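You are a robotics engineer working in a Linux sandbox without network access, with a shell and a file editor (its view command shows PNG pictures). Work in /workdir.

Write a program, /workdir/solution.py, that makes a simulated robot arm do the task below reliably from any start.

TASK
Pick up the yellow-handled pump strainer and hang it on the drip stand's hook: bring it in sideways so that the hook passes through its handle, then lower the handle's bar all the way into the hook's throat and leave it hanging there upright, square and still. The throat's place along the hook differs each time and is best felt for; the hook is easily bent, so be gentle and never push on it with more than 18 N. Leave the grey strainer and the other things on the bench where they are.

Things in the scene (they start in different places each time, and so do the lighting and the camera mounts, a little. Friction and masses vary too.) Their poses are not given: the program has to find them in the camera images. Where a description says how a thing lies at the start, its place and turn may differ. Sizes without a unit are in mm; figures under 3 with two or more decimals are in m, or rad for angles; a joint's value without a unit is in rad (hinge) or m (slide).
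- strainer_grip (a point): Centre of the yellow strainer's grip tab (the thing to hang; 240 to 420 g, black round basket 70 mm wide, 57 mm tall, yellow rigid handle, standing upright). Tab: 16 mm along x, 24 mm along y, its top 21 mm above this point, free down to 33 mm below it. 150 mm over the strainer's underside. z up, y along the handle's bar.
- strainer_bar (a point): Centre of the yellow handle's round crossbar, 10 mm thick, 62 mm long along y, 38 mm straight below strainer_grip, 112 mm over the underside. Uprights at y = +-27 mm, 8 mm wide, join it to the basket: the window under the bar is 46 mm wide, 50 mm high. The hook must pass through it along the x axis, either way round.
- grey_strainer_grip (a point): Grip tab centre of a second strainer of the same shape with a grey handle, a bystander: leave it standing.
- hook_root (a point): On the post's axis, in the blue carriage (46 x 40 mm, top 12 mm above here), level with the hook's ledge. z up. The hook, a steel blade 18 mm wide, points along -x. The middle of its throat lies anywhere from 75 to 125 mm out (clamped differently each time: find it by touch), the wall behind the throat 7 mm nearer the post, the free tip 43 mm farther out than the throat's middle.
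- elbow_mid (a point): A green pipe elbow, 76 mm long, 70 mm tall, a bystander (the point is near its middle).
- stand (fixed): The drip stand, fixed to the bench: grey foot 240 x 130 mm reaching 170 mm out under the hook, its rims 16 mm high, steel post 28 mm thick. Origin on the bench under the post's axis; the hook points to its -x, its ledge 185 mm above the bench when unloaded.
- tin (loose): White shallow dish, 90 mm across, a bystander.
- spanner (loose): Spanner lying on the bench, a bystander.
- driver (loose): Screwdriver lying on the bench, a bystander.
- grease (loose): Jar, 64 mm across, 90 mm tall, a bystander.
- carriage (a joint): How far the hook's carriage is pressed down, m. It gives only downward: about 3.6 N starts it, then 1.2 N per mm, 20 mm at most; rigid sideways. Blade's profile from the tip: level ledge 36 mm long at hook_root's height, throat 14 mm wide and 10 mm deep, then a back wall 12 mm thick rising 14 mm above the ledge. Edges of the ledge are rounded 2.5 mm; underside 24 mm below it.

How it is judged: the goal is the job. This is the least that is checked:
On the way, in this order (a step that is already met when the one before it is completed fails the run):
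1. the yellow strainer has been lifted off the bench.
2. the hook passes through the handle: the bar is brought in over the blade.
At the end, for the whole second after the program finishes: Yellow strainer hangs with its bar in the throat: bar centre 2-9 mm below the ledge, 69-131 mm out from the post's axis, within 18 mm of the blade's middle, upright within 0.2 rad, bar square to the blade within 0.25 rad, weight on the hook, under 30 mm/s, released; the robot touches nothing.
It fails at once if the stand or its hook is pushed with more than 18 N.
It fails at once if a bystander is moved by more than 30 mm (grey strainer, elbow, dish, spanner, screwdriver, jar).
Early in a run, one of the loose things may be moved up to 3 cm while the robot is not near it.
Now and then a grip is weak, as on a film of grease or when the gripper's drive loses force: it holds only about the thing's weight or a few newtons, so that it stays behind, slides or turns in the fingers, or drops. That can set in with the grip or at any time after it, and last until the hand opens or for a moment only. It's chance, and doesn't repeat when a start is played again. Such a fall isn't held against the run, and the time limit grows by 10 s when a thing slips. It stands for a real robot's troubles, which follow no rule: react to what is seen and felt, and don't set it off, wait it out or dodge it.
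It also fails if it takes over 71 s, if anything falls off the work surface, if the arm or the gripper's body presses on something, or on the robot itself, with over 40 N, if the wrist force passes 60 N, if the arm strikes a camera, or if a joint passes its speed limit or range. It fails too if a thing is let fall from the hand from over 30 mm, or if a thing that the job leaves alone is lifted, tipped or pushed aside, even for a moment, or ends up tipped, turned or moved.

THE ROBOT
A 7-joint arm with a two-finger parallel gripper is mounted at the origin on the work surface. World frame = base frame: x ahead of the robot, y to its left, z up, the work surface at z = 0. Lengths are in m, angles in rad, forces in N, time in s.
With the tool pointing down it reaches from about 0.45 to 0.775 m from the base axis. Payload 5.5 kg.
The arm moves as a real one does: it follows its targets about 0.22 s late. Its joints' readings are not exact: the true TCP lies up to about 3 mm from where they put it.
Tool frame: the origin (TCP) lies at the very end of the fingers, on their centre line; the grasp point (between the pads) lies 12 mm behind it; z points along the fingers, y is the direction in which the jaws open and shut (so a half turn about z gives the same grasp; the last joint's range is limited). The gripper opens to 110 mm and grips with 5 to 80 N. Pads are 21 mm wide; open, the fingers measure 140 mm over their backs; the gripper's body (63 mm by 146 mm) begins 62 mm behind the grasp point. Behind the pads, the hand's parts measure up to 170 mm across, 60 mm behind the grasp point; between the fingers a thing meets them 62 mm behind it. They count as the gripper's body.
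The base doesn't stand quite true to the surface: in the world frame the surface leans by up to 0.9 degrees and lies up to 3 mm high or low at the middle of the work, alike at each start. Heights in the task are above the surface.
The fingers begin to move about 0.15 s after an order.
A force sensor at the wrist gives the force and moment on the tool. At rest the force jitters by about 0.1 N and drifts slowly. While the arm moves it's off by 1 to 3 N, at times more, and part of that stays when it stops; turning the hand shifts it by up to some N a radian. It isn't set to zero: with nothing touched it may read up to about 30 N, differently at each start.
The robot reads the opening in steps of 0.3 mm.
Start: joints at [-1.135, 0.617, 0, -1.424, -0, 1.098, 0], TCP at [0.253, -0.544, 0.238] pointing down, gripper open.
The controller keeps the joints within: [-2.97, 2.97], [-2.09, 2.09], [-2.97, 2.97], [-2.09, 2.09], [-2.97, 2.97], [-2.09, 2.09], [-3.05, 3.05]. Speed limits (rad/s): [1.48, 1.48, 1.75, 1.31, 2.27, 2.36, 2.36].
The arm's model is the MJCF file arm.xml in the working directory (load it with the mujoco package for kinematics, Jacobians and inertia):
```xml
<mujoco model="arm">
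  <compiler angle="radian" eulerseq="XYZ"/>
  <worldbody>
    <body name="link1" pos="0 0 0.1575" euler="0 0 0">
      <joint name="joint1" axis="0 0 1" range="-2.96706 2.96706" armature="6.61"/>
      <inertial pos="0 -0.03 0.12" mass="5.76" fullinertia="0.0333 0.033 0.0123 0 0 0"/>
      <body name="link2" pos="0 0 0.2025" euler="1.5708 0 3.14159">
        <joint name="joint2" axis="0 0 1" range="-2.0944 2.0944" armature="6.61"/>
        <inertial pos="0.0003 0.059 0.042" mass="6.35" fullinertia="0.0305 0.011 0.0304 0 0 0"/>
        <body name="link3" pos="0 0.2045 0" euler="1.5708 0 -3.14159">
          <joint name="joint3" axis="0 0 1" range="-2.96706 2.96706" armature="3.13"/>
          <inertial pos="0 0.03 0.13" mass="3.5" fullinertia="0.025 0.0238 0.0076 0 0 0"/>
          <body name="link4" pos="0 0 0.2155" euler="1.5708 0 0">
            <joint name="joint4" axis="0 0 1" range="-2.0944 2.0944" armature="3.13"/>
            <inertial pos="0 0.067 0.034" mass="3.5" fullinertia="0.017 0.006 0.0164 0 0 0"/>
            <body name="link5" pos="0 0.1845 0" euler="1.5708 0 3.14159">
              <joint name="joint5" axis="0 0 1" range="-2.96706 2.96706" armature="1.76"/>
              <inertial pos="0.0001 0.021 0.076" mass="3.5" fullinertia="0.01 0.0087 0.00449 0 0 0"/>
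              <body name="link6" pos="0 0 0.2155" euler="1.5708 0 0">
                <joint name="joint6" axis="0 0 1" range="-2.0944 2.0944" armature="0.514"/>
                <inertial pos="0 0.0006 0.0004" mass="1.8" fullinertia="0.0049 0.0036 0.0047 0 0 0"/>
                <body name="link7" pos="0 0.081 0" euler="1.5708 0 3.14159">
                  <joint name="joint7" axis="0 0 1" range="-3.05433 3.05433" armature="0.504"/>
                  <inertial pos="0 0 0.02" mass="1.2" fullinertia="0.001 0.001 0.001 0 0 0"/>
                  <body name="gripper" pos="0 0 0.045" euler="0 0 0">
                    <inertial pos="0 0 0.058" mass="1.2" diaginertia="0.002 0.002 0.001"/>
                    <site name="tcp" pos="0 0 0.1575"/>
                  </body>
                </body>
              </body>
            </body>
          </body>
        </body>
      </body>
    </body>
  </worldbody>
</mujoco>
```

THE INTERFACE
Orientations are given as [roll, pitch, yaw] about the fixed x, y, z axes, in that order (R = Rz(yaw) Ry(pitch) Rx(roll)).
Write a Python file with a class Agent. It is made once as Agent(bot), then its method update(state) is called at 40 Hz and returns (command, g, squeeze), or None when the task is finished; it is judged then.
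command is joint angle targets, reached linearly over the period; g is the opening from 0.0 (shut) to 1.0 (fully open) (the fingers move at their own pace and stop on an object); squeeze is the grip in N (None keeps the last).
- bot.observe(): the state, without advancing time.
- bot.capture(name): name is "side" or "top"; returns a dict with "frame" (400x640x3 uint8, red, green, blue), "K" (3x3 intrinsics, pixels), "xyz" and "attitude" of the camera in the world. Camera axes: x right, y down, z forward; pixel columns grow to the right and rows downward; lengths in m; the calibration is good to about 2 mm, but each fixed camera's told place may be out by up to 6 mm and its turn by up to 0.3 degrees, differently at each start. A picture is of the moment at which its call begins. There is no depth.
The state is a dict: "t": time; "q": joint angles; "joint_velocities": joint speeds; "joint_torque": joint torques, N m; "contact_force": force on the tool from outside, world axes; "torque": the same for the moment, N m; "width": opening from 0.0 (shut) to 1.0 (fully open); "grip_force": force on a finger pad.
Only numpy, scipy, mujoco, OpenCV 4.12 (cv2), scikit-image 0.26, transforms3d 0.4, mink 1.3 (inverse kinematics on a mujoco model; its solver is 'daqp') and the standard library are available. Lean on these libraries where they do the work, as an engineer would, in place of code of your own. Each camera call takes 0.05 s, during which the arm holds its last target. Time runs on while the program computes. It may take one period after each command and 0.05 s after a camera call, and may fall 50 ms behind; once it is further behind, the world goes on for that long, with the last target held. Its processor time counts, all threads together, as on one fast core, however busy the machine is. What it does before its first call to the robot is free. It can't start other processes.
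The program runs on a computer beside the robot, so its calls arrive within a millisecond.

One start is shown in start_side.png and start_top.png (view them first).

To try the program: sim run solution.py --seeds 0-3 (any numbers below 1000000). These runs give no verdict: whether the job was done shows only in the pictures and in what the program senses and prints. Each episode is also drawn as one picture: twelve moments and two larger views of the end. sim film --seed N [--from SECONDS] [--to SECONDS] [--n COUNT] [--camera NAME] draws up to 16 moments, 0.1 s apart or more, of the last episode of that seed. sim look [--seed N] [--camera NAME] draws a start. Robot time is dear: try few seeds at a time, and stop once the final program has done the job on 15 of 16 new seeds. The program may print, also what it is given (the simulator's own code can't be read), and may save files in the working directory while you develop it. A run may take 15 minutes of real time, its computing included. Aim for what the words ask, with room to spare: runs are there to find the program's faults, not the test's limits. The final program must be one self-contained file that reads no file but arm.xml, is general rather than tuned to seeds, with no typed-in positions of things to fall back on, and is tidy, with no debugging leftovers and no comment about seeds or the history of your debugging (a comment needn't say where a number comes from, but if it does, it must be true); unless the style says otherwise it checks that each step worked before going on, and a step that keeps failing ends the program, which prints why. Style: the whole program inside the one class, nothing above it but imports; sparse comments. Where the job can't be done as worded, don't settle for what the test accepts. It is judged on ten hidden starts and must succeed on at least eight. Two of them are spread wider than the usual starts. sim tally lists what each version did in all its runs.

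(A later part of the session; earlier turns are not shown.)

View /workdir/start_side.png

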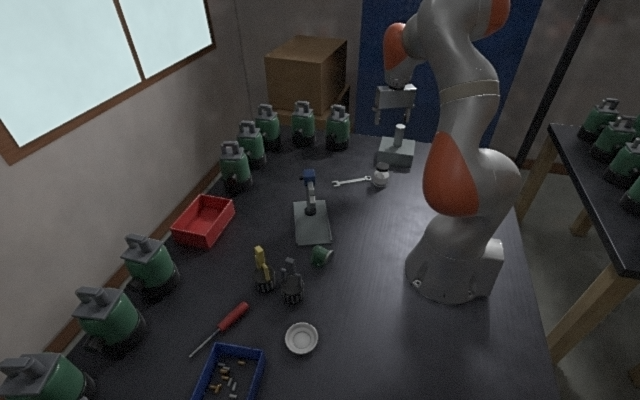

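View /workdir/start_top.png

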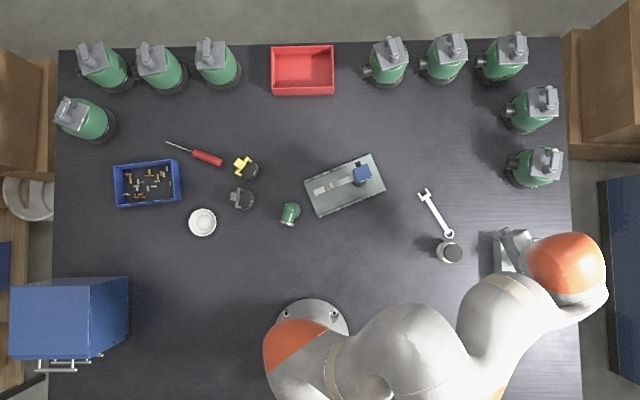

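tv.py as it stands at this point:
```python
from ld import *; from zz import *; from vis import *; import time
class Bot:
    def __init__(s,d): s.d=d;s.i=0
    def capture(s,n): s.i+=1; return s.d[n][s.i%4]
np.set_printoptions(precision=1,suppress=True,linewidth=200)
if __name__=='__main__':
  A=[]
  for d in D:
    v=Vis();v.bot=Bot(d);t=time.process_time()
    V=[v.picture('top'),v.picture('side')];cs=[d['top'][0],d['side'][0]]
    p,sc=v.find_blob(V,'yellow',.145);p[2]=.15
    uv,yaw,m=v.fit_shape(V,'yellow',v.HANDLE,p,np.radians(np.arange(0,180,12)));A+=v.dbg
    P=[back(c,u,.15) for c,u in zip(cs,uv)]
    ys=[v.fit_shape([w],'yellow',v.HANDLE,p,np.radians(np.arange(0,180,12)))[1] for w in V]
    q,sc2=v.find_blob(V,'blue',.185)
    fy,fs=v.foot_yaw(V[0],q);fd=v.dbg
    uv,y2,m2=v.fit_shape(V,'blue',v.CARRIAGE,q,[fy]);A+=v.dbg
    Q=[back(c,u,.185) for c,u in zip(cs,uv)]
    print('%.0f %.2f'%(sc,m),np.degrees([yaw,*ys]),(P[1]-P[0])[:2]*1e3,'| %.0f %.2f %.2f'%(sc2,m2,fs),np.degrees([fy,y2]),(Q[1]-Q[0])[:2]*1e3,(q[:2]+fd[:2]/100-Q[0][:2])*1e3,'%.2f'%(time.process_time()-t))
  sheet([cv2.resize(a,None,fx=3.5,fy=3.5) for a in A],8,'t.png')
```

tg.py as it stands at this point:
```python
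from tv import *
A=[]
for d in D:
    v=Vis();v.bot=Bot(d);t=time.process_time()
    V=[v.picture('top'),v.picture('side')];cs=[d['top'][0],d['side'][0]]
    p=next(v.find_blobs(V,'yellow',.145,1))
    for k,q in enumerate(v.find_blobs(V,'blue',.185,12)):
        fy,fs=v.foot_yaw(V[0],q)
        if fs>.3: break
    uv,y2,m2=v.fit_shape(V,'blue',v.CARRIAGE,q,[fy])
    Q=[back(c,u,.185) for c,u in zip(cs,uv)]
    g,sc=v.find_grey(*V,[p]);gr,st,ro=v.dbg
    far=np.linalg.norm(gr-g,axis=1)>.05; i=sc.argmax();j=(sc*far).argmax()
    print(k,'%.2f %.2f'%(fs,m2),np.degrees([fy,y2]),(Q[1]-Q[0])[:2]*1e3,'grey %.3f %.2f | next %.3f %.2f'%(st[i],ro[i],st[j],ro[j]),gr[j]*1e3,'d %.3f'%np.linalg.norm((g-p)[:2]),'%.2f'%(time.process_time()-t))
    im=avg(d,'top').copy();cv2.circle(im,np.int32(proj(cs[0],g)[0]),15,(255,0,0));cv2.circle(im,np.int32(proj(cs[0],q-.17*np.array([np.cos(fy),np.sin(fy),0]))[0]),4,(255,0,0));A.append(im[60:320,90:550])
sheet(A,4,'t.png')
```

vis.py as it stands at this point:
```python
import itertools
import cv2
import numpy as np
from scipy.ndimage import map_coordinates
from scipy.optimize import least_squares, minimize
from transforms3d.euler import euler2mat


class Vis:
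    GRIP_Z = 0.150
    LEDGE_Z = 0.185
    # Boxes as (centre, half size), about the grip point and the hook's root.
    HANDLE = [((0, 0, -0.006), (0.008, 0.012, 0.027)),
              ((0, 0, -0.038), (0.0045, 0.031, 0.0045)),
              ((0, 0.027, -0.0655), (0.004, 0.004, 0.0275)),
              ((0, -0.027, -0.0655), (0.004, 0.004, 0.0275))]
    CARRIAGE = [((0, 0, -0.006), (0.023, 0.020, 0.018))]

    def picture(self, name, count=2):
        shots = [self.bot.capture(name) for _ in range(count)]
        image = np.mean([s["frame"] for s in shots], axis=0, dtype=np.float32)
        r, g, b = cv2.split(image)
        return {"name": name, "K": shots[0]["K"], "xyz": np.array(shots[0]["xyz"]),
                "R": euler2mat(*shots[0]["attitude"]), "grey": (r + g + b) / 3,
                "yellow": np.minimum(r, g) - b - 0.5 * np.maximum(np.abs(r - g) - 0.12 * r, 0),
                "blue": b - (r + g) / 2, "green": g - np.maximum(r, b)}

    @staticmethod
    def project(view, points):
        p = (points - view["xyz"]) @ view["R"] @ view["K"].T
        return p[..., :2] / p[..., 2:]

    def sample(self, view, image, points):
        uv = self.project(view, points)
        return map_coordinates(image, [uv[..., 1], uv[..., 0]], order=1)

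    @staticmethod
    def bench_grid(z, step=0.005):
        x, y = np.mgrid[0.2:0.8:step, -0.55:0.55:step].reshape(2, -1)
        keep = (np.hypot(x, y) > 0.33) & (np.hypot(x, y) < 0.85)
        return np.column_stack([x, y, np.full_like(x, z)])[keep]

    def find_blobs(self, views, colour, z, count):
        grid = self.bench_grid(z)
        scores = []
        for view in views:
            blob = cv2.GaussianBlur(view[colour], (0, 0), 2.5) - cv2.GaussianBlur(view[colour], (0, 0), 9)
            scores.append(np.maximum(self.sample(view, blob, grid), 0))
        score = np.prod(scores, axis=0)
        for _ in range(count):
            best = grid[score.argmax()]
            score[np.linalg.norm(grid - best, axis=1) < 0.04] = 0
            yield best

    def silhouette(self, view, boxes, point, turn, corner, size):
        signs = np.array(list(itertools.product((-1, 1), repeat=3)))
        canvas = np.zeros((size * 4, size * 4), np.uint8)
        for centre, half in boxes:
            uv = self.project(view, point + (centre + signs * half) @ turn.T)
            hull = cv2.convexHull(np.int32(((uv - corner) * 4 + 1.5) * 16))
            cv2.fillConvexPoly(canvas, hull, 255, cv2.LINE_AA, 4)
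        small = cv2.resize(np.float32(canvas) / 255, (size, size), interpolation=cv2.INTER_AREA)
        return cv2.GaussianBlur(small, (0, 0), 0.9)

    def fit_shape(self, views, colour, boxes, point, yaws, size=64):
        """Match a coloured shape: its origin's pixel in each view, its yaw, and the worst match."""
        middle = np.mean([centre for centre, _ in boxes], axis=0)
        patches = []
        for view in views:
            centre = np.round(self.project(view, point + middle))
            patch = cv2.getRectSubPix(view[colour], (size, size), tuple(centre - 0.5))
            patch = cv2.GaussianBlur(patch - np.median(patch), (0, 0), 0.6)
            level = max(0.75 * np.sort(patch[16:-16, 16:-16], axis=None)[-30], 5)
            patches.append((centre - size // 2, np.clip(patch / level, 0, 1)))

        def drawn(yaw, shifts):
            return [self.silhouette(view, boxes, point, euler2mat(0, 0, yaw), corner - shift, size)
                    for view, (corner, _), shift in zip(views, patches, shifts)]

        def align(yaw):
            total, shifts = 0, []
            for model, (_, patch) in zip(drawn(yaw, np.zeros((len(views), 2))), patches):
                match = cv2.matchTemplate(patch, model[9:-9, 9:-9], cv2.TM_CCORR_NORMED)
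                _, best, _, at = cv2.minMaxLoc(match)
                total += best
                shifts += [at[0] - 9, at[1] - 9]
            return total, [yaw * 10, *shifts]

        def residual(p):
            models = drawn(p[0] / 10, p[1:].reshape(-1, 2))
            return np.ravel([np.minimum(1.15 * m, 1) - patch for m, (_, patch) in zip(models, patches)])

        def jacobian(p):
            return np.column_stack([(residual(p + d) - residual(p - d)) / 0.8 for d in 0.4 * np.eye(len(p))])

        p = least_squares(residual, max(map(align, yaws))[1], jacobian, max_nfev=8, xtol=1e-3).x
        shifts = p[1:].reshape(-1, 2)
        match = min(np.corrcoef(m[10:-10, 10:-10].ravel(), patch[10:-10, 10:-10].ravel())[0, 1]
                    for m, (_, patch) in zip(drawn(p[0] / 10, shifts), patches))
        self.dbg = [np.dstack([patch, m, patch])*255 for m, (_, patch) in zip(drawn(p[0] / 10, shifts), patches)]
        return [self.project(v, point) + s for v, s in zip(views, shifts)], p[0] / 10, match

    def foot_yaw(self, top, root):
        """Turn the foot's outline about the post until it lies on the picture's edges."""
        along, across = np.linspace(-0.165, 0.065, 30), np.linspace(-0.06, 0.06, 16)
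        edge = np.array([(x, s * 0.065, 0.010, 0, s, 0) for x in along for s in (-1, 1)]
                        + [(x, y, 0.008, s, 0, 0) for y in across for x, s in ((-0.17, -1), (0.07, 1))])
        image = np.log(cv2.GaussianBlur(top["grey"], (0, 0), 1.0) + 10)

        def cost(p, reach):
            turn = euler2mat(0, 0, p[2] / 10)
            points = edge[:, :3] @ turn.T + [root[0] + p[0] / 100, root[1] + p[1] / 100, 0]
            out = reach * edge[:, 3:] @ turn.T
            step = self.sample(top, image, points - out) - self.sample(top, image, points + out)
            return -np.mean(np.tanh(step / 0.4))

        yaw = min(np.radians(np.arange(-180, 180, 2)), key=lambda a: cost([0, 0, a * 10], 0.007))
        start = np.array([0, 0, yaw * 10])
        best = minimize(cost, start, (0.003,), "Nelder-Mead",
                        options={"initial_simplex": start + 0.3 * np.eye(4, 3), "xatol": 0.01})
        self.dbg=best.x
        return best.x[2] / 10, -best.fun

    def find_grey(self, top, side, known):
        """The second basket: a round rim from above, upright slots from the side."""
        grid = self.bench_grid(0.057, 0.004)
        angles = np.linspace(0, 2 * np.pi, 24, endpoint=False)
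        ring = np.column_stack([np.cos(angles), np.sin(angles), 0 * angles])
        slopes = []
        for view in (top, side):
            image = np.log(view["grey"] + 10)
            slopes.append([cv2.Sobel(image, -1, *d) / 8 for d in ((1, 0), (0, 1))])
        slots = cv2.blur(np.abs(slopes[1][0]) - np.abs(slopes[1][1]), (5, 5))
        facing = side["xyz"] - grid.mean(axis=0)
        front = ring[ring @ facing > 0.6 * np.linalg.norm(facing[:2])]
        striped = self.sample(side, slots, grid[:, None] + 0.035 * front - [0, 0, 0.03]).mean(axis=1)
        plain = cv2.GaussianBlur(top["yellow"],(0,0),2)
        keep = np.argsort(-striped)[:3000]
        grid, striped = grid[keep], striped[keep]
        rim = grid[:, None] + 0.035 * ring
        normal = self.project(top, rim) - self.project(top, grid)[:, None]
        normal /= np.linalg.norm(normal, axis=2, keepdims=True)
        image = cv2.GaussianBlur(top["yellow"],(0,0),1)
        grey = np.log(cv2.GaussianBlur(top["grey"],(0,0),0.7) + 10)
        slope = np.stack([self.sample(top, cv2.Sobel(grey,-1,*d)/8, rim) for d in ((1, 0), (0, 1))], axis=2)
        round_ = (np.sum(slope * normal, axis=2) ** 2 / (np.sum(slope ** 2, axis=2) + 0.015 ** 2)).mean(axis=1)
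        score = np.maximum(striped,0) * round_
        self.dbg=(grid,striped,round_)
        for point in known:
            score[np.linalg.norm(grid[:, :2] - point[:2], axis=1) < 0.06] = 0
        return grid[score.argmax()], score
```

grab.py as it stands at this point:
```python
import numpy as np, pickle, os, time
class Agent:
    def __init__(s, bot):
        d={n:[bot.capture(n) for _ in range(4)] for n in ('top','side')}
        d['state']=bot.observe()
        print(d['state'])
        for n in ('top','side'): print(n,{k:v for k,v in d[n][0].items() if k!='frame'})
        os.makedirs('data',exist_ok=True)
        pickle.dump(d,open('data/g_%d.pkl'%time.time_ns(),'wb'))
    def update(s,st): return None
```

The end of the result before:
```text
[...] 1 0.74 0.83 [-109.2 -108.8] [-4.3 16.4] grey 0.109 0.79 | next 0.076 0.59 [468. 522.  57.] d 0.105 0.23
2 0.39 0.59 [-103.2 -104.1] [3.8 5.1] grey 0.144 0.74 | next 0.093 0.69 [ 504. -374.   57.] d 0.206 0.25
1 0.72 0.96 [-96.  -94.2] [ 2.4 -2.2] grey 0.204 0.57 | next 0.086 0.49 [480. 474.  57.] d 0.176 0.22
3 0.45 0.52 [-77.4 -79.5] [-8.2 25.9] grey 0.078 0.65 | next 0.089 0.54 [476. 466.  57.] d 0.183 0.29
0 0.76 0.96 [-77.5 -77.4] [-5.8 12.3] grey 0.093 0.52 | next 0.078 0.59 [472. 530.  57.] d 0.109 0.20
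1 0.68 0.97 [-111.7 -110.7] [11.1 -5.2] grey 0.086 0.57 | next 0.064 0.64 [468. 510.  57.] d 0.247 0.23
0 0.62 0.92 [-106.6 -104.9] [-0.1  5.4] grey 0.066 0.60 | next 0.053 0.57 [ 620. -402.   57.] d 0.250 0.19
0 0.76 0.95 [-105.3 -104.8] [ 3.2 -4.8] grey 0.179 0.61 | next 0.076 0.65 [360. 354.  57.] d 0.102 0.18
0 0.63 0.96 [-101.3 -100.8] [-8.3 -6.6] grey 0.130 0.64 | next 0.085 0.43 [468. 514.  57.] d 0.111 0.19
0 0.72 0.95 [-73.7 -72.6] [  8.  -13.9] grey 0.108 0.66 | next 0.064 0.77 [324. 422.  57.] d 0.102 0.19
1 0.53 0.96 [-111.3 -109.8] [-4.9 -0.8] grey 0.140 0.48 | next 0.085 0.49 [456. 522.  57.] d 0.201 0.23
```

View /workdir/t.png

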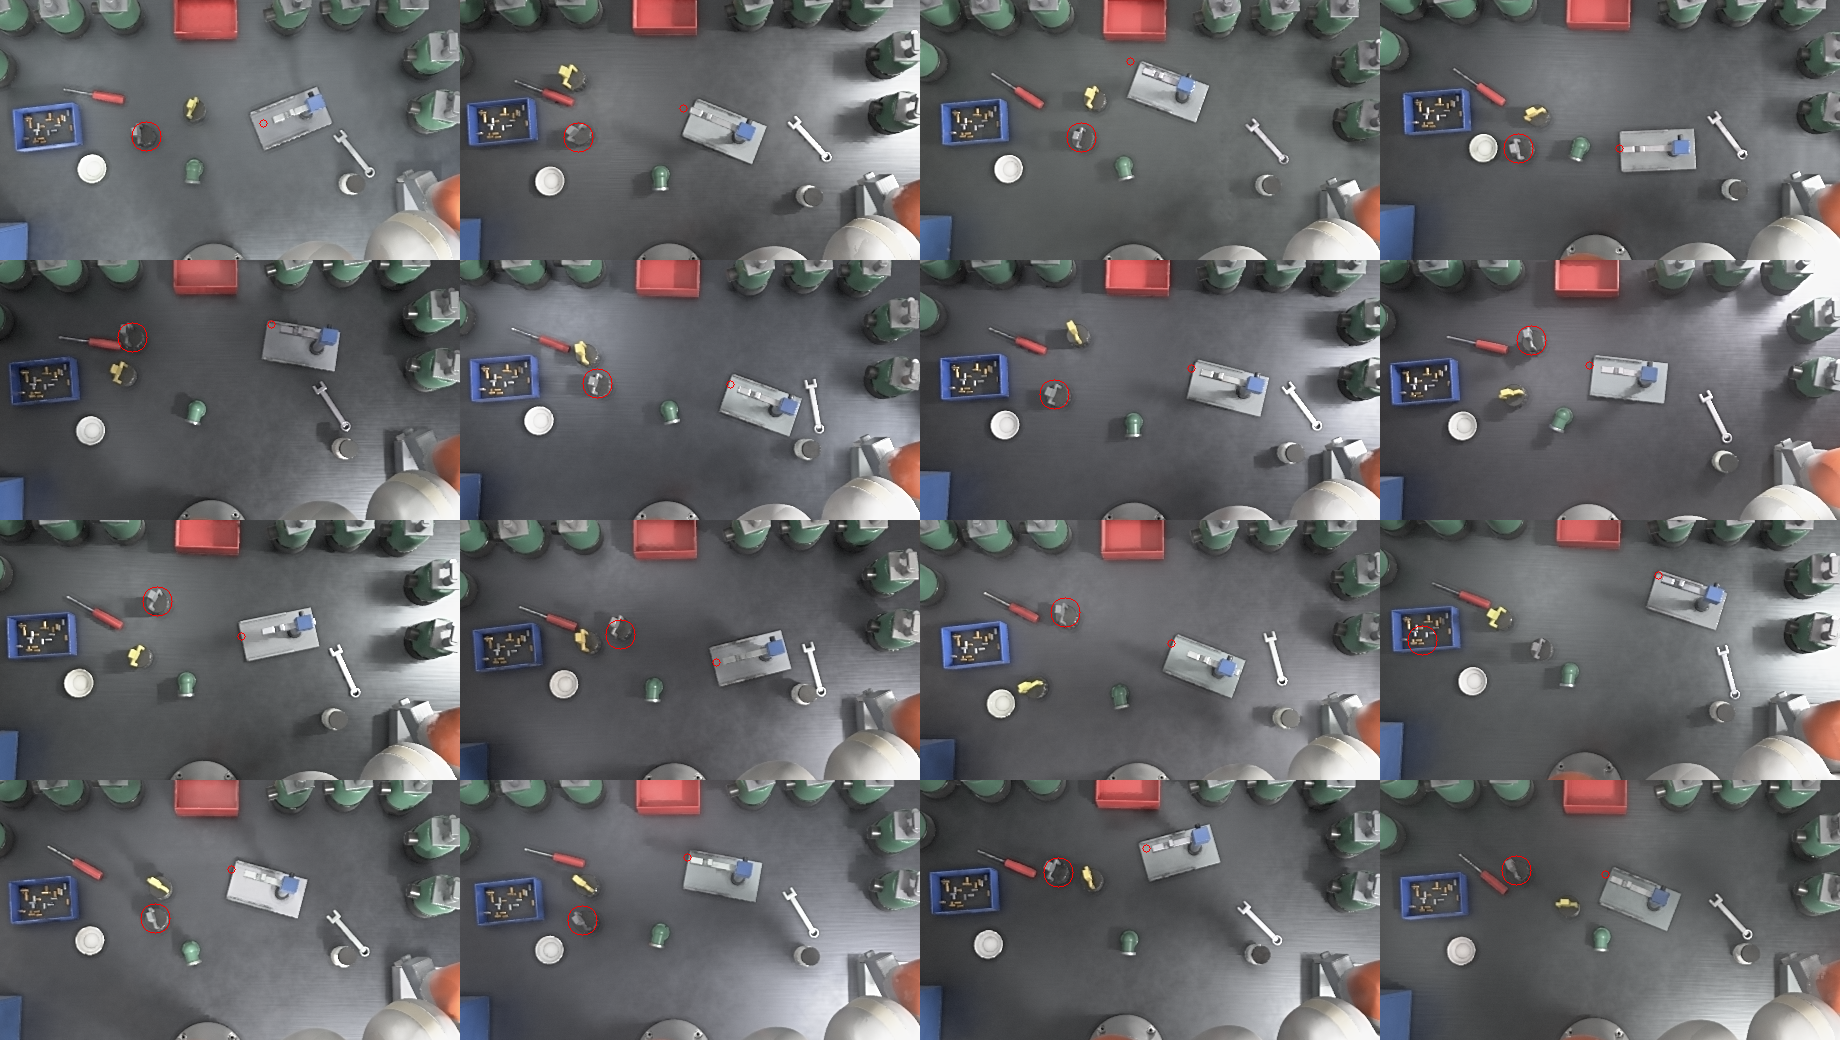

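```bash
cd /workdir; cat > tc.py <<'E'
from tv import *
A=[]
for i in (1,5,6,8,11,0,3,10):
    d=D[i];v=Vis();v.bot=Bot(d)
    V=[v.picture('top'),v.picture('side')];cs=[d['top'][0],d['side'][0]]
    for k,q in enumerate(v.find_blobs(V,'blue',.185,12)):
        fy,fs=v.foot_yaw(V[0],q)
        if fs>.3: break
    uv,y2,m2=v.fit_shape(V,'blue',v.CARRIAGE,q,[fy])
    u=proj(cs[1],q)[0]
    A+=[crop(avg(d,'side'),u,32,4.5),crop(np.dstack([V[1]['blue']*3+60]*3),u,32,4.5),cv2.resize(v.dbg[1],(288,288))]
sheet(A,6,'t.png')
E
python tc.py
```

View /workdir/t.png

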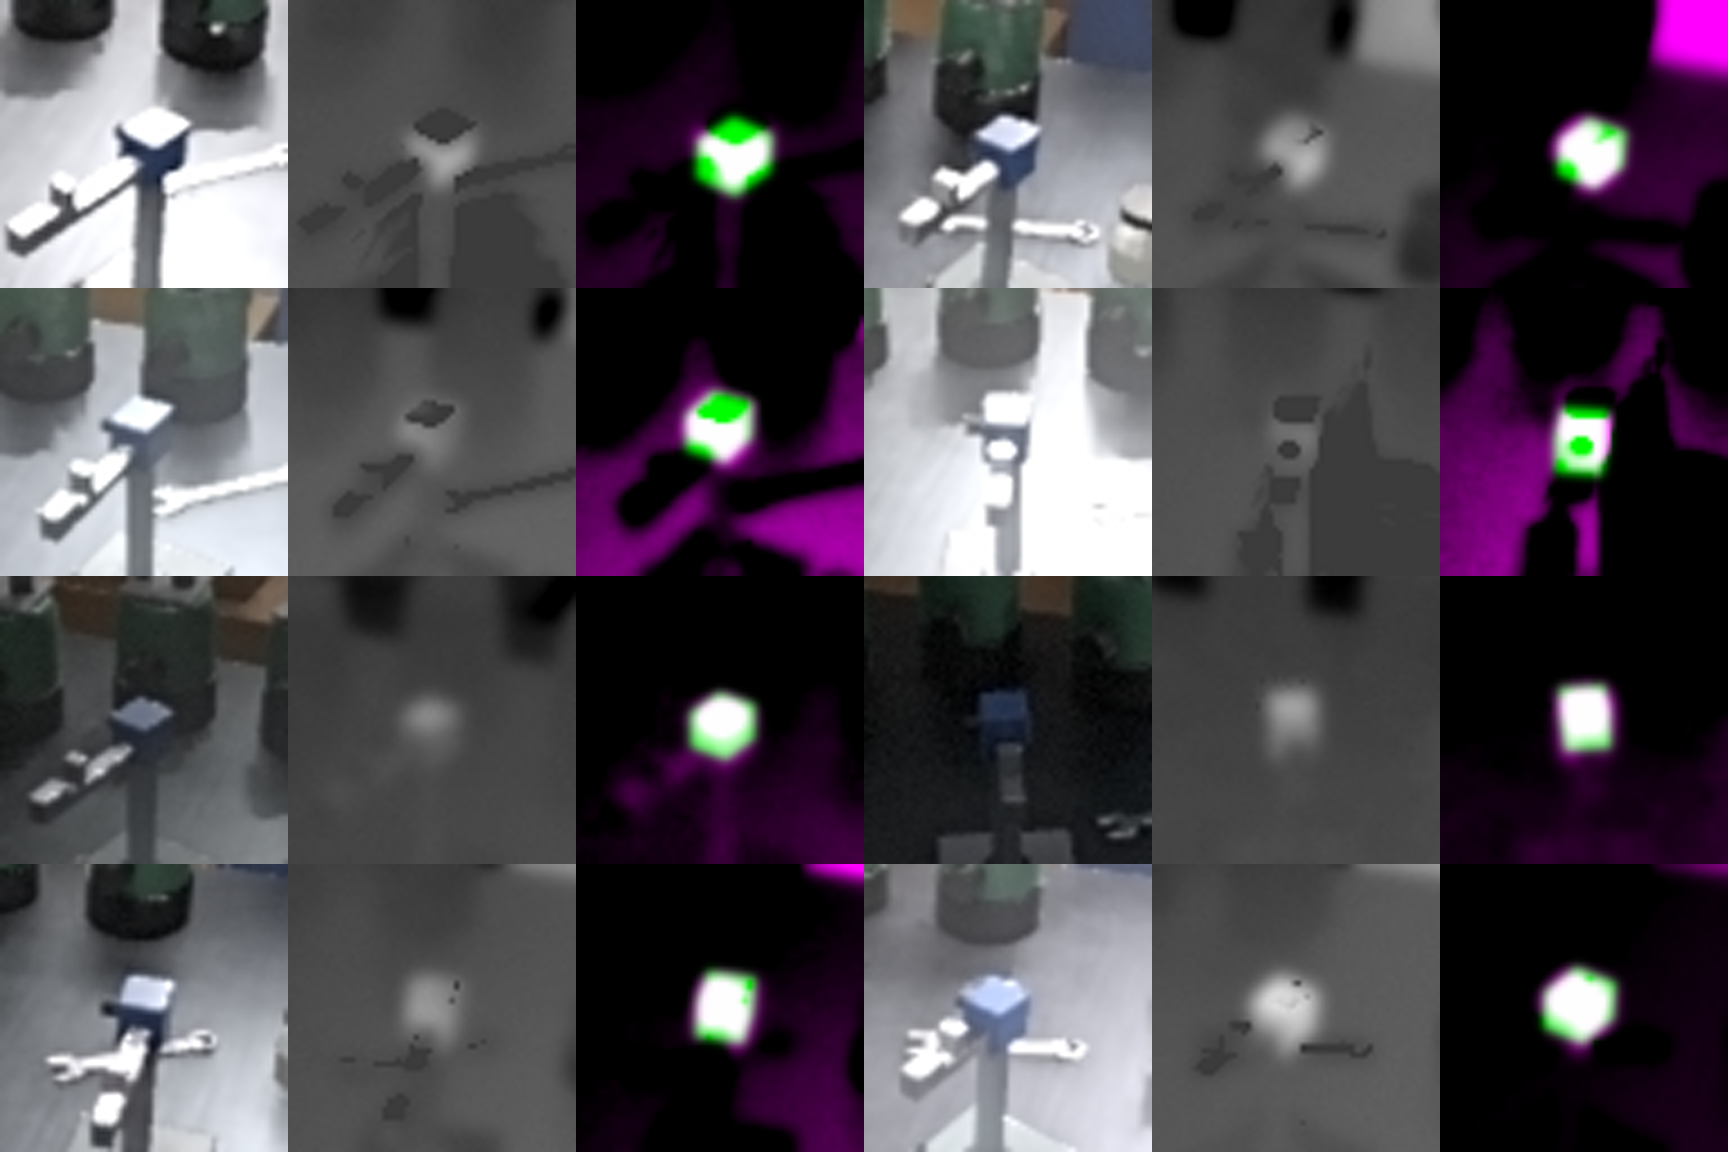

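```bash
cd /workdir; cat > solution.py <<'E'
import itertools

import cv2
import mink
import mujoco
import numpy as np
from scipy.ndimage import map_coordinates
from scipy.optimize import least_squares, minimize
from transforms3d.euler import euler2mat


class Agent:
    """Finds the strainer and the stand by camera, and the hook's throat by touch."""

    class Setback(Exception):
        """A step did not work."""

    DT = 0.025
    GRIP_Z = 0.150
    LEDGE_Z = 0.185
    BAR_DROP = 0.043  # grip point to the bar's underside
    FINGER_DROP = 0.011  # grip point to the finger tips
    TRAVEL_Z = 0.290
    ENTRY_GAP = 0.012  # bar's underside over the ledge on the way in
    ENTRY_OUT = 0.192  # from the post: clear of the longest hook
    STROKE = 0.110
    OPEN = 0.60
    SQUEEZE = 45.0
    UP = np.array([0.0, 0.0, 1.0])

    # Boxes as (centre, half size), about the grip point or the hook's root.
    HANDLE = [((0, 0, -0.006), (0.008, 0.012, 0.027)),
              ((0, 0, -0.038), (0.0045, 0.031, 0.0045)),
              ((0, 0.027, -0.0655), (0.004, 0.004, 0.0275)),
              ((0, -0.027, -0.0655), (0.004, 0.004, 0.0275))]
    FINGERS = [((0, 0.0195, 0.029), (0.0105, 0.0075, 0.040)),
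               ((0, -0.0195, 0.029), (0.0105, 0.0075, 0.040))]
    CARRIAGE = [((0, 0, -0.006), (0.023, 0.020, 0.018))]

    def __init__(self, bot):
        cv2.setNumThreads(1)
        self.bot = bot
        self.model = mujoco.MjModel.from_xml_path("arm.xml")
        self.ik = mink.Configuration(self.model)
        self.fk = mink.Configuration(self.model)
        self.reach = mink.FrameTask("tcp", "site", position_cost=10.0, orientation_cost=1.0)
        self.posture = mink.PostureTask(self.model, cost=[0, 0, 0.05, 0, 0, 0, 0])
        self.posture.set_target(np.zeros(7))
        self.limits = [mink.ConfigurationLimit(self.model, min_distance_from_limits=0.015)]
        self.state = bot.observe()
        self.home = np.array(self.state["q"])
        self.q = self.home.copy()
        self.goal, self.yaw = self.tool_pose(self.q)
        self.opening = 1.0
        self.holding = False
        self.forces = []
        self.job = self.run()

    def update(self, state):
        self.state = state
        self.forces = self.forces[-19:] + [np.array(state["contact_force"])]
        try:
            next(self.job)
        except StopIteration:
            return None
        return self.q.copy(), self.opening, self.SQUEEZE

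    # The job

    def run(self):
        self.find_stand()
        self.find_strainer()
        yield from self.pick()
        yield from self.carry()
        yield from self.hang()

    def pick(self):
        above = np.array([*self.standing[:2], self.TRAVEL_Z - 0.03])
        yaw = self.grasp_yaw()
        self.opening = self.OPEN
        yield from self.swing(self.solve(above, yaw, 40))
        side = self.picture("side")
        pixels, _, match = self.fit_shape([side], "yellow", self.HANDLE, self.standing, [self.strainer_yaw])
        print("hover", pixels[0] - self.sightings[-1][1], match)
        yield from self.move([self.standing - self.FINGER_DROP * self.UP], speed=0.10)
        yield from self.wait(0.4)
        self.opening = 0.0
        yield from self.wait(1.2)
        self.grasp = self.tool_pose(self.state["q"])
        print("width", self.state["width"] * self.STROKE, self.state["grip_force"])
        self.offset = (self.standing - self.grasp[0]) @ euler2mat(0, 0, self.grasp[1]) * [1, 0, 1]
        self.look_at_hand(True)
        yield from self.move([self.goal + 0.02 * self.UP], speed=0.04)
        yield from self.wait(0.35)
        self.look_at_hand(True)

    def carry(self):
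        yaw = self.hook_yaw + np.pi * np.round((self.yaw - self.hook_yaw) / np.pi)
        entry = self.over_hook(self.ENTRY_OUT, self.ENTRY_GAP, yaw)
        yield from self.move([[*self.goal[:2], entry[2]]], yaw, speed=0.08)
        yield from self.move([self.via_point(self.goal, entry), entry], speed=0.12)
        yield from self.wait(0.4)
        self.look_at_hand(True)

    def hang(self):
        for out in (0.146, 0.124, 0.102):
            yield from self.move([self.over_hook(out, self.ENTRY_GAP, self.yaw)], speed=0.03)
            yield from self.wait(0.4)
            zero = self.force(8)
            floor = self.over_hook(out, -0.012, self.yaw)[2]
            while self.goal[2] > floor and (self.force(2) - zero)[2] < 3:
                yield from self.step(-0.010 * self.UP)
            touch = self.tool_pose(self.state["q"])[0]
            yield from self.wait(0.4)
            if (self.force(4) - zero)[2] > 3:
                break
            yield from self.move([self.over_hook(out, self.ENTRY_GAP, self.yaw)], speed=0.04)
        print("touch", self.state["t"], out, touch[2] - self.over_hook(out, 0, self.yaw)[2], self.force(4) - zero)
        start = self.goal.copy()
        while (self.force(2) - zero)[2] > 2.5 and np.linalg.norm(self.goal - start) < 0.05:
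            yield from self.step(0.008 * self.inward)
        print("drop", self.state["t"], np.linalg.norm(self.goal - start))
        yield from self.wait(0.5)
        for _ in range(120):
            if (self.force(2) - zero) @ self.inward < -2.5:
                break
            yield from self.step(0.002 * self.inward)
        print("wall", self.state["t"], np.linalg.norm(self.goal - start))
        yield from self.wait(0.5)
        yield from self.move([self.goal - 0.001 * self.inward], speed=0.004)
        while self.goal[2] > touch[2] - 0.012 and np.linalg.norm(self.force(2) - zero) < 8:
            yield from self.step(-0.005 * self.UP)
        yield from self.wait(0.5)
        print("seat", self.state["t"], self.goal[2] - touch[2], self.force(4) - zero)
        self.opening = self.OPEN
        yield from self.wait(1.0)
        yield from self.move([self.goal + 0.08 * self.UP], speed=0.08)
        yield from self.wait(1.0)
        self.picture("side")

    # Planning

    def grasp_yaw(self):
        """Of the equivalent grasps, the one that keeps the last joint nearest mid range throughout."""
        entry = self.root - self.ENTRY_OUT * self.inward
        turn = (self.hook_yaw - self.strainer_yaw + np.pi / 2) % np.pi - np.pi / 2

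        def wrist(yaw):
            return max(abs(np.arctan2(p[1], p[0]) + np.pi - y) for p, y in ((self.standing, yaw), (entry, yaw + turn)))

        return min(self.strainer_yaw + np.pi * np.arange(-2, 4), key=wrist)

    def over_hook(self, out, gap, yaw):
        """Tool position that holds the bar `out` from the post, its underside `gap` over the ledge."""
        grip = self.root - out * self.inward + (gap + self.BAR_DROP) * self.UP
        return grip - euler2mat(0, 0, yaw) @ self.offset

    def via_point(self, start, end):
        vias = self.bench_grid(end[2], 0.015)[:, None]
        share = np.linspace(0, 1, 15)[:, None]
        paths = np.concatenate([start + share * (vias - start), vias + share * (end - vias)], axis=1)[..., :2]
        cost = np.linalg.norm(np.diff(paths, axis=1), axis=2).sum(axis=1)
        blade = [(self.root - out * self.inward, 0.06, 30) for out in (0, 0.045, 0.09, 0.13)]
        for point, room, weight in [(self.grey, 0.115, 10), (self.grey, 0.085, 100), (self.elbow, 0.09, 2),
                                    (np.zeros(3), 0.41, 20), *blade]:
            cost += weight * np.maximum(room - np.linalg.norm(paths - point[:2], axis=2).min(axis=1), 0)
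        return vias[cost.argmin(), 0]

    # Motion

    def tool_pose(self, q):
        self.fk.update(np.array(q))
        pose = self.fk.get_transform_frame_to_world("tcp", "site")
        turn = pose.rotation().as_matrix()
        yaw = np.arctan2(turn[1, 0], turn[0, 0])
        unwrapped = q[0] + np.pi - q[6]
        return pose.translation().copy(), yaw + 2 * np.pi * np.round((unwrapped - yaw) / (2 * np.pi))

    def solve(self, point, yaw, rounds=2):
        q = self.q.copy()
        q[0] = np.arctan2(point[1], point[0]) if rounds > 2 else q[0]
        q[6] = q[0] + np.pi - yaw if rounds > 2 else q[6]
        self.ik.update(q)
        self.reach.set_target(mink.SE3.from_rotation_and_translation(mink.SO3.from_rpy_radians(np.pi, 0, yaw), point))
        for _ in range(rounds):
            velocity = mink.solve_ik(self.ik, [self.reach, self.posture], 1.0, "daqp", 1e-3, limits=self.limits)
            self.ik.integrate_inplace(velocity, 1.0)
        return self.ik.q.copy()

    def force(self, samples):
        return np.mean(self.forces[-samples:], axis=0)

    def go(self, point, yaw):
        self.goal, self.yaw = np.array(point), yaw
        self.q = self.solve(self.goal, yaw)
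        yield

    def step(self, velocity):
        yield from self.go(self.goal + velocity * self.DT, self.yaw)

    def wait(self, seconds):
        for _ in range(round(seconds / self.DT)):
            yield

    def ease(self, seconds):
        count = int(max(seconds, 0.3) / self.DT)
        return (1 - np.cos(np.pi * np.arange(1, count + 1) / count)) / 2

    def swing(self, q):
        start = self.q
        for share in self.ease(np.max(np.abs(q - start) / [0.65, 0.6, 0.6, 0.55, 1, 1, 1])):
            self.q = start + share * (q - start)
            yield
        self.goal, self.yaw = self.tool_pose(self.q)

    def move(self, points, yaw=None, speed=0.1):
        points = np.array([self.goal, *points])
        lengths = np.r_[0, np.cumsum(np.linalg.norm(np.diff(points, axis=0), axis=1))]
        start, turn = self.yaw, 0 if yaw is None else yaw - self.yaw
        for share in self.ease(max(lengths[-1] / speed, abs(turn))):
            yield from self.go([np.interp(share * lengths[-1], lengths, axis) for axis in points.T], start + share * turn)

    # Finding things

    def find_stand(self):
        self.views = top, side = [self.picture("top"), self.picture("side")]
        for point in self.find_blobs([top], "blue", self.LEDGE_Z, 20):
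            self.hook_yaw, score = self.foot_yaw(top, point)
            if score > 0.35:
                break
        else:
            raise self.Setback("the stand is not to be seen")
        self.inward = euler2mat(0, 0, self.hook_yaw)[:, 0]
        self.root, self.root_sightings = point, []
        for view, noise in ((top, (0.5, 0.5)), (side, (1.0, 2.5))):
            pixels, _, match = self.fit_shape([view], "blue", self.CARRIAGE, point, [self.hook_yaw])
            if view is top or match > 0.85:
                self.root_sightings.append((view, pixels[0], np.array(noise)))

    def find_strainer(self):
        views = self.views
        point = next(self.find_blobs(views, "yellow", self.GRIP_Z, 1))
        pixels, self.strainer_yaw, match = self.fit_shape(
            views, "yellow", self.HANDLE, point, np.radians(np.arange(0, 180, 12)))
        self.standing = point
        self.sightings = list(zip(views, pixels))
        self.held_sightings = []
        self.adjust()
        self.grey = self.find_grey(*views)
        self.elbow = next(self.find_blobs(views, "green", 0.035, 1))
        print("found", match, self.standing, self.strainer_yaw, self.root, self.hook_yaw, self.grey, self.elbow)

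    def look_at_hand(self, keep):
        tool, yaw = self.tool_pose(self.state["q"])
        side = self.picture("side")
        point = tool + euler2mat(0, 0, yaw) @ self.offset
        pixels, seen, match = self.fit_shape([side], "yellow", self.HANDLE, point, [yaw], self.FINGERS)
        print("hand", self.state["t"], pixels[0] - self.project(self.corrected["side"], point), seen - yaw, match)
        if keep:
            self.held_sightings.append((side, pixels[0], tool, yaw))
            self.adjust()
            print("  ", self.offset, self.root, self.standing)

    def adjust(self):
        """Weigh all sightings against the stated errors of the cameras and the bench."""
        middle = (self.root + self.standing)[:2] / 2
        spread = np.r_[[0.0035] * 3, [0.0025] * 3, [0.0035] * 3, [0.0025] * 3, 0.002, 0.007, 0.007,
                       [0.1] * 4, 0.001, 0.001, 0.001]
        guess = np.r_[self.root[:2], self.standing[:2]]

        def unpack(x):
            x = x * spread
            cameras = {v["name"]: {"K": v["K"], "xyz": v["xyz"] + e[:3], "R": euler2mat(*e[3:]) @ v["R"]}
                       for v, e in zip(self.views, x[:12].reshape(2, 6))}
            root, standing = (np.array([*xy, z + x[12] + x[13:15] @ (xy - middle)])
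                              for xy, z in zip((guess + x[15:19]).reshape(2, 2), (self.LEDGE_Z, self.GRIP_Z)))
            offset = None
            if self.held_sightings:
                # The jaws centre the tab along y and leave it where it stood along x and z.
                offset = (standing - self.grasp[0]) @ euler2mat(0, 0, self.grasp[1]) * [1, 0, 1] + x[19:]
            return cameras, root, standing, offset

        def residual(x):
            cameras, root, standing, offset = unpack(x)
            seen = [(v, uv, root, noise) for v, uv, noise in self.root_sightings]
            seen += [(v, uv, standing, 0.4) for v, uv in self.sightings]
            seen += [(v, uv, tool + euler2mat(0, 0, yaw) @ offset, 0.6) for v, uv, tool, yaw in self.held_sightings]
            return np.concatenate([x, *((self.project(cameras[v["name"]], p) - uv) / noise for v, uv, p, noise in seen)])

        best = least_squares(residual, np.zeros(len(spread)), max_nfev=4, method="trf")
        self.corrected, self.root, self.standing, self.offset = unpack(best.x)

    # Pictures

E
python - <<'E'
s=open('vis.py').read()
s=s[s.index("    def picture"):s.index("    def find_grey")]
s=s.replace("        self.dbg=best.x\n","")
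s=s.replace("        self.dbg = [np.dstack([patch, m, patch])*255 for m, (_, patch) in zip(drawn(p[0] / 10, shifts), patches)]\n","")
s=s.replace("def silhouette(self, view, boxes, point, turn, corner, size):","def silhouette(self, view, boxes, covers, point, turn, corner, size):")
s=s.replace("""        for centre, half in boxes:
""","""        nearest = sorted(covers, key=lambda box: np.linalg.norm(point + turn @ box[0] - view["xyz"]))[:1]
        for (centre, half), shade in [(box, 255) for box in boxes] + [(box, 0) for box in nearest]:
""").replace("hull, 255,","hull, shade,").replace("yaws, size=64","yaws, covers=(), size=64").replace("(view, boxes, point, euler","(view, boxes, covers, point, euler")
s+='''    def find_grey(self, top, side):
        """The other basket: upright slots from the side, a round rim and no colour from above."""
        grid = self.bench_grid(0.057, 0.004)
        for point, room in ((self.standing, 0.06), (self.root, 0.09), (self.root - 0.1 * self.inward, 0.09)):
            grid = grid[np.linalg.norm((grid - point)[:, :2], axis=1) > room]
        angles = np.linspace(0, 2 * np.pi, 24, endpoint=False)
        ring = np.column_stack([np.cos(angles), np.sin(angles), 0 * angles])

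        def slopes(image):
            return [cv2.Sobel(np.log(image + 10), -1, *order) / 8 for order in ((1, 0), (0, 1))]

        across, down = slopes(side["grey"])
        facing = side["xyz"] - grid.mean(axis=0)
        front = ring[ring @ facing > 0.6 * np.linalg.norm(facing[:2])]
        slots = cv2.blur(np.abs(across) - np.abs(down), (5, 5))
        slotted = self.sample(side, slots, grid[:, None] + 0.035 * front - 0.03 * self.UP).mean(axis=1)
        keep = np.argsort(-slotted)[:3000]
        grid, slotted = grid[keep], slotted[keep]

        rim = grid[:, None] + 0.035 * ring
        normal = self.project(top, rim) - self.project(top, grid)[:, None]
        normal /= np.linalg.norm(normal, axis=2, keepdims=True)
        slope = np.stack([self.sample(top, s, rim) for s in slopes(cv2.GaussianBlur(top["grey"], (0, 0), 0.7))], axis=2)
        rounded = np.mean(np.sum(slope * normal, axis=2) ** 2 / (np.sum(slope ** 2, axis=2) + 0.015 ** 2), axis=1)
        tint = sum(np.abs(top[c] - np.median(top[c])) for c in ("blue", "green"))
        tinted = self.sample(top, cv2.blur(tint, (31, 31)), grid)
        return grid[np.argmax(slotted * rounded / (1 + (tinted / 12) ** 2))]
'''
open('solution.py','a').write(s)
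E
cat > mk.sh <<'E'
# wraps solution.py with a recorder
sed 's/^class Agent:/class Base:/' solution.py > dev.py; cat rec.txt >> dev.py
E
cat > rec.txt <<'E'


import pickle, time
np.set_printoptions(precision=4, suppress=True, linewidth=200)
class Spy:
    def __init__(s, bot): s.bot=bot; s.shots=[]; s.t=0
    def observe(s): return s.bot.observe()
    def capture(s, n):
        c=s.bot.capture(n); s.shots.append((s.t,n,c)); return c
class Agent(Base):
    def __init__(s, bot):
        s.log=[]; s.name='data/r_%d.pkl'%time.time_ns(); s.saved=0
        super().__init__(Spy(bot)); print(s.name)
    def update(s, st):
        s.bot.t=st['t']
        r=super().update(st)
        s.log.append(np.r_[st['t'],s.tool_pose(st['q'])[0],s.goal,st['contact_force'],st['torque'],st['width'],st['grip_force'],s.opening,st['q']])
        if r is None or len(s.log)%20==0:
            pickle.dump((np.array(s.log),getattr(s,'root',None),getattr(s,'hook_yaw',0)),open(s.name,'wb'))
        while s.saved<len(s.bot.shots):
            pickle.dump(s.bot.shots[s.saved],open(s.name+'.img','ab')); s.saved+=1
        return r
E
cat > tg.py <<'E'
from tv import *
from solution import Agent
np.set_printoptions(precision=3)
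Bot.observe=lambda s:s.d['state']
for d in D:
    a=Agent(Bot(d));t=time.process_time();a.find_stand();a.find_strainer();print(len(a.root_sightings),time.process_time()-t,a.goal,a.yaw)
E
OMP_NUM_THREADS=1 python tg.py
```

```text
found 0.9228656844962742 [0.539 0.06  0.151] 1.1511791518184018 [ 0.53  -0.3    0.185] -1.2134773560602057 [0.456 0.21  0.057] [0.615 0.325 0.035]
2 0.40433785899999997 [ 0.253 -0.544  0.238] 2.0065952659114714
found 0.9569259743859012 [0.633 0.298 0.149] 1.224697045641023 [ 0.453 -0.221  0.185] -1.9675575532416854 [0.452 0.274 0.057] [0.545 0.395 0.035]
1 0.33524405300000004 [ 0.253 -0.544  0.238] 2.0065938632858273
found 0.9381558893107899 [0.575 0.135 0.15 ] 1.245762578543868 [ 0.596 -0.146  0.185] -1.9214610950654145 [0.448 0.166 0.057] [0.555 0.395 0.035]
2 0.431083138 [ 0.253 -0.544  0.238] 2.0065879395363795
found 0.9224968943566809 [0.494 0.192 0.15 ] 0.40009421379903776 [ 0.398 -0.244  0.185] -1.509232401875043 [0.388 0.242 0.057] [0.535 0.39  0.035]
2 0.3271012510000002 [ 0.253 -0.544  0.238] 2.006587953396525
found 0.9490435731959798 [0.517 0.27  0.149] 1.2196632036096038 [ 0.6   -0.347  0.185] -1.749848883069225 [0.632 0.238 0.057] [0.75  0.02  0.035]
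2 0.321040923 [ 0.253 -0.544  0.238] 2.006593635788943
found 0.9215695901582752 [0.584 0.266 0.149] 1.721652947539542 [ 0.422 -0.344  0.185] -1.9049834127234817 [0.492 0.222 0.057] [0.59  0.41  0.035]
1 0.4713415829999996 [ 0.253 -0.544  0.238] 2.006592465683511
found 0.92170278006743 [0.641 0.195 0.15 ] 1.9128470283973165 [ 0.482 -0.338  0.185] -1.8004059284114384 [0.448 0.254 0.057] [0.755 0.05  0.035]
1 0.4542300629999998 [ 0.253 -0.544  0.238] 2.006593667958211
found 0.923912211041986 [0.459 0.234 0.149] 0.2693202639211619 [ 0.514 -0.176  0.185] -1.6746464220890176 [0.628 0.178 0.057] [0.645 0.31  0.035]
2 0.47363036900000033 [ 0.253 -0.544  0.238] 2.0065920492967018
found 0.9300991627037533 [0.441 0.205 0.15 ] 1.2010847560658449 [ 0.541 -0.283  0.185] -1.3456240449866688 [0.616 0.154 0.057] [0.585 0.295 0.035]
1 0.3793172810000005 [ 0.253 -0.544  0.238] 2.006593447974514
found 0.9494567491657571 [0.512 0.267 0.149] 1.6174356436039126 [ 0.464 -0.302  0.185] -1.3540635246670862 [0.536 0.158 0.057] [ 0.76  -0.065  0.035]
2 0.3276321050000002 [ 0.253 -0.544  0.238] 2.0065928484535345
found 0.92571209931179 [0.363 0.323 0.15 ] 0.5086736108470766 [ 0.41  -0.263  0.185] -1.9500906299119876 [0.592 0.222 0.057] [0.575 0.4   0.035]
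2 0.46466229999999964 [ 0.253 -0.544  0.238] 2.0065932351646154
found 0.9416970429212583 [0.539 0.282 0.149] 1.0426423002617906 [ 0.609 -0.363  0.185] -1.860719772468982 [0.364 0.366 0.057] [0.565 0.4   0.035]
2 0.291619238 [ 0.253 -0.544  0.238] 2.006591689292815
found 0.9105249165241214 [0.543 0.158 0.15 ] 2.6929384264032725 [ 0.533 -0.23   0.185] -1.838554679954417 [0.444 0.166 0.057] [0.56  0.405 0.035]
2 0.3002570249999996 [ 0.253 -0.544  0.238] 2.006592797189006
found 0.9205400506276236 [0.548 0.272 0.15 ] 2.4090389161529444 [ 0.572 -0.211  0.185] -1.767944011499485 [0.44  0.282 0.057] [0.75  0.04  0.035]
2 0.32323314600000064 [ 0.253 -0.544  0.238] 2.0065920116579417
found 0.9369017635206678 [0.543 0.123 0.151] 1.8106080728941496 [ 0.658 -0.204  0.185] -1.2867575107192792 [0.568 0.23  0.057] [0.55  0.395 0.035]
2 0.3456406129999996 [ 0.253 -0.544  0.238] 2.0065907301182317
found 0.9499926118079727 [0.469 0.094 0.15 ] -0.007772926301709736 [ 0.484 -0.181  0.185] -1.9421050100392925 [0.58  0.258 0.057] [ 0.75  -0.065  0.035]
2 0.5452614659999995 [ 0.253 -0.544  0.238] 2.0065924804487096
```

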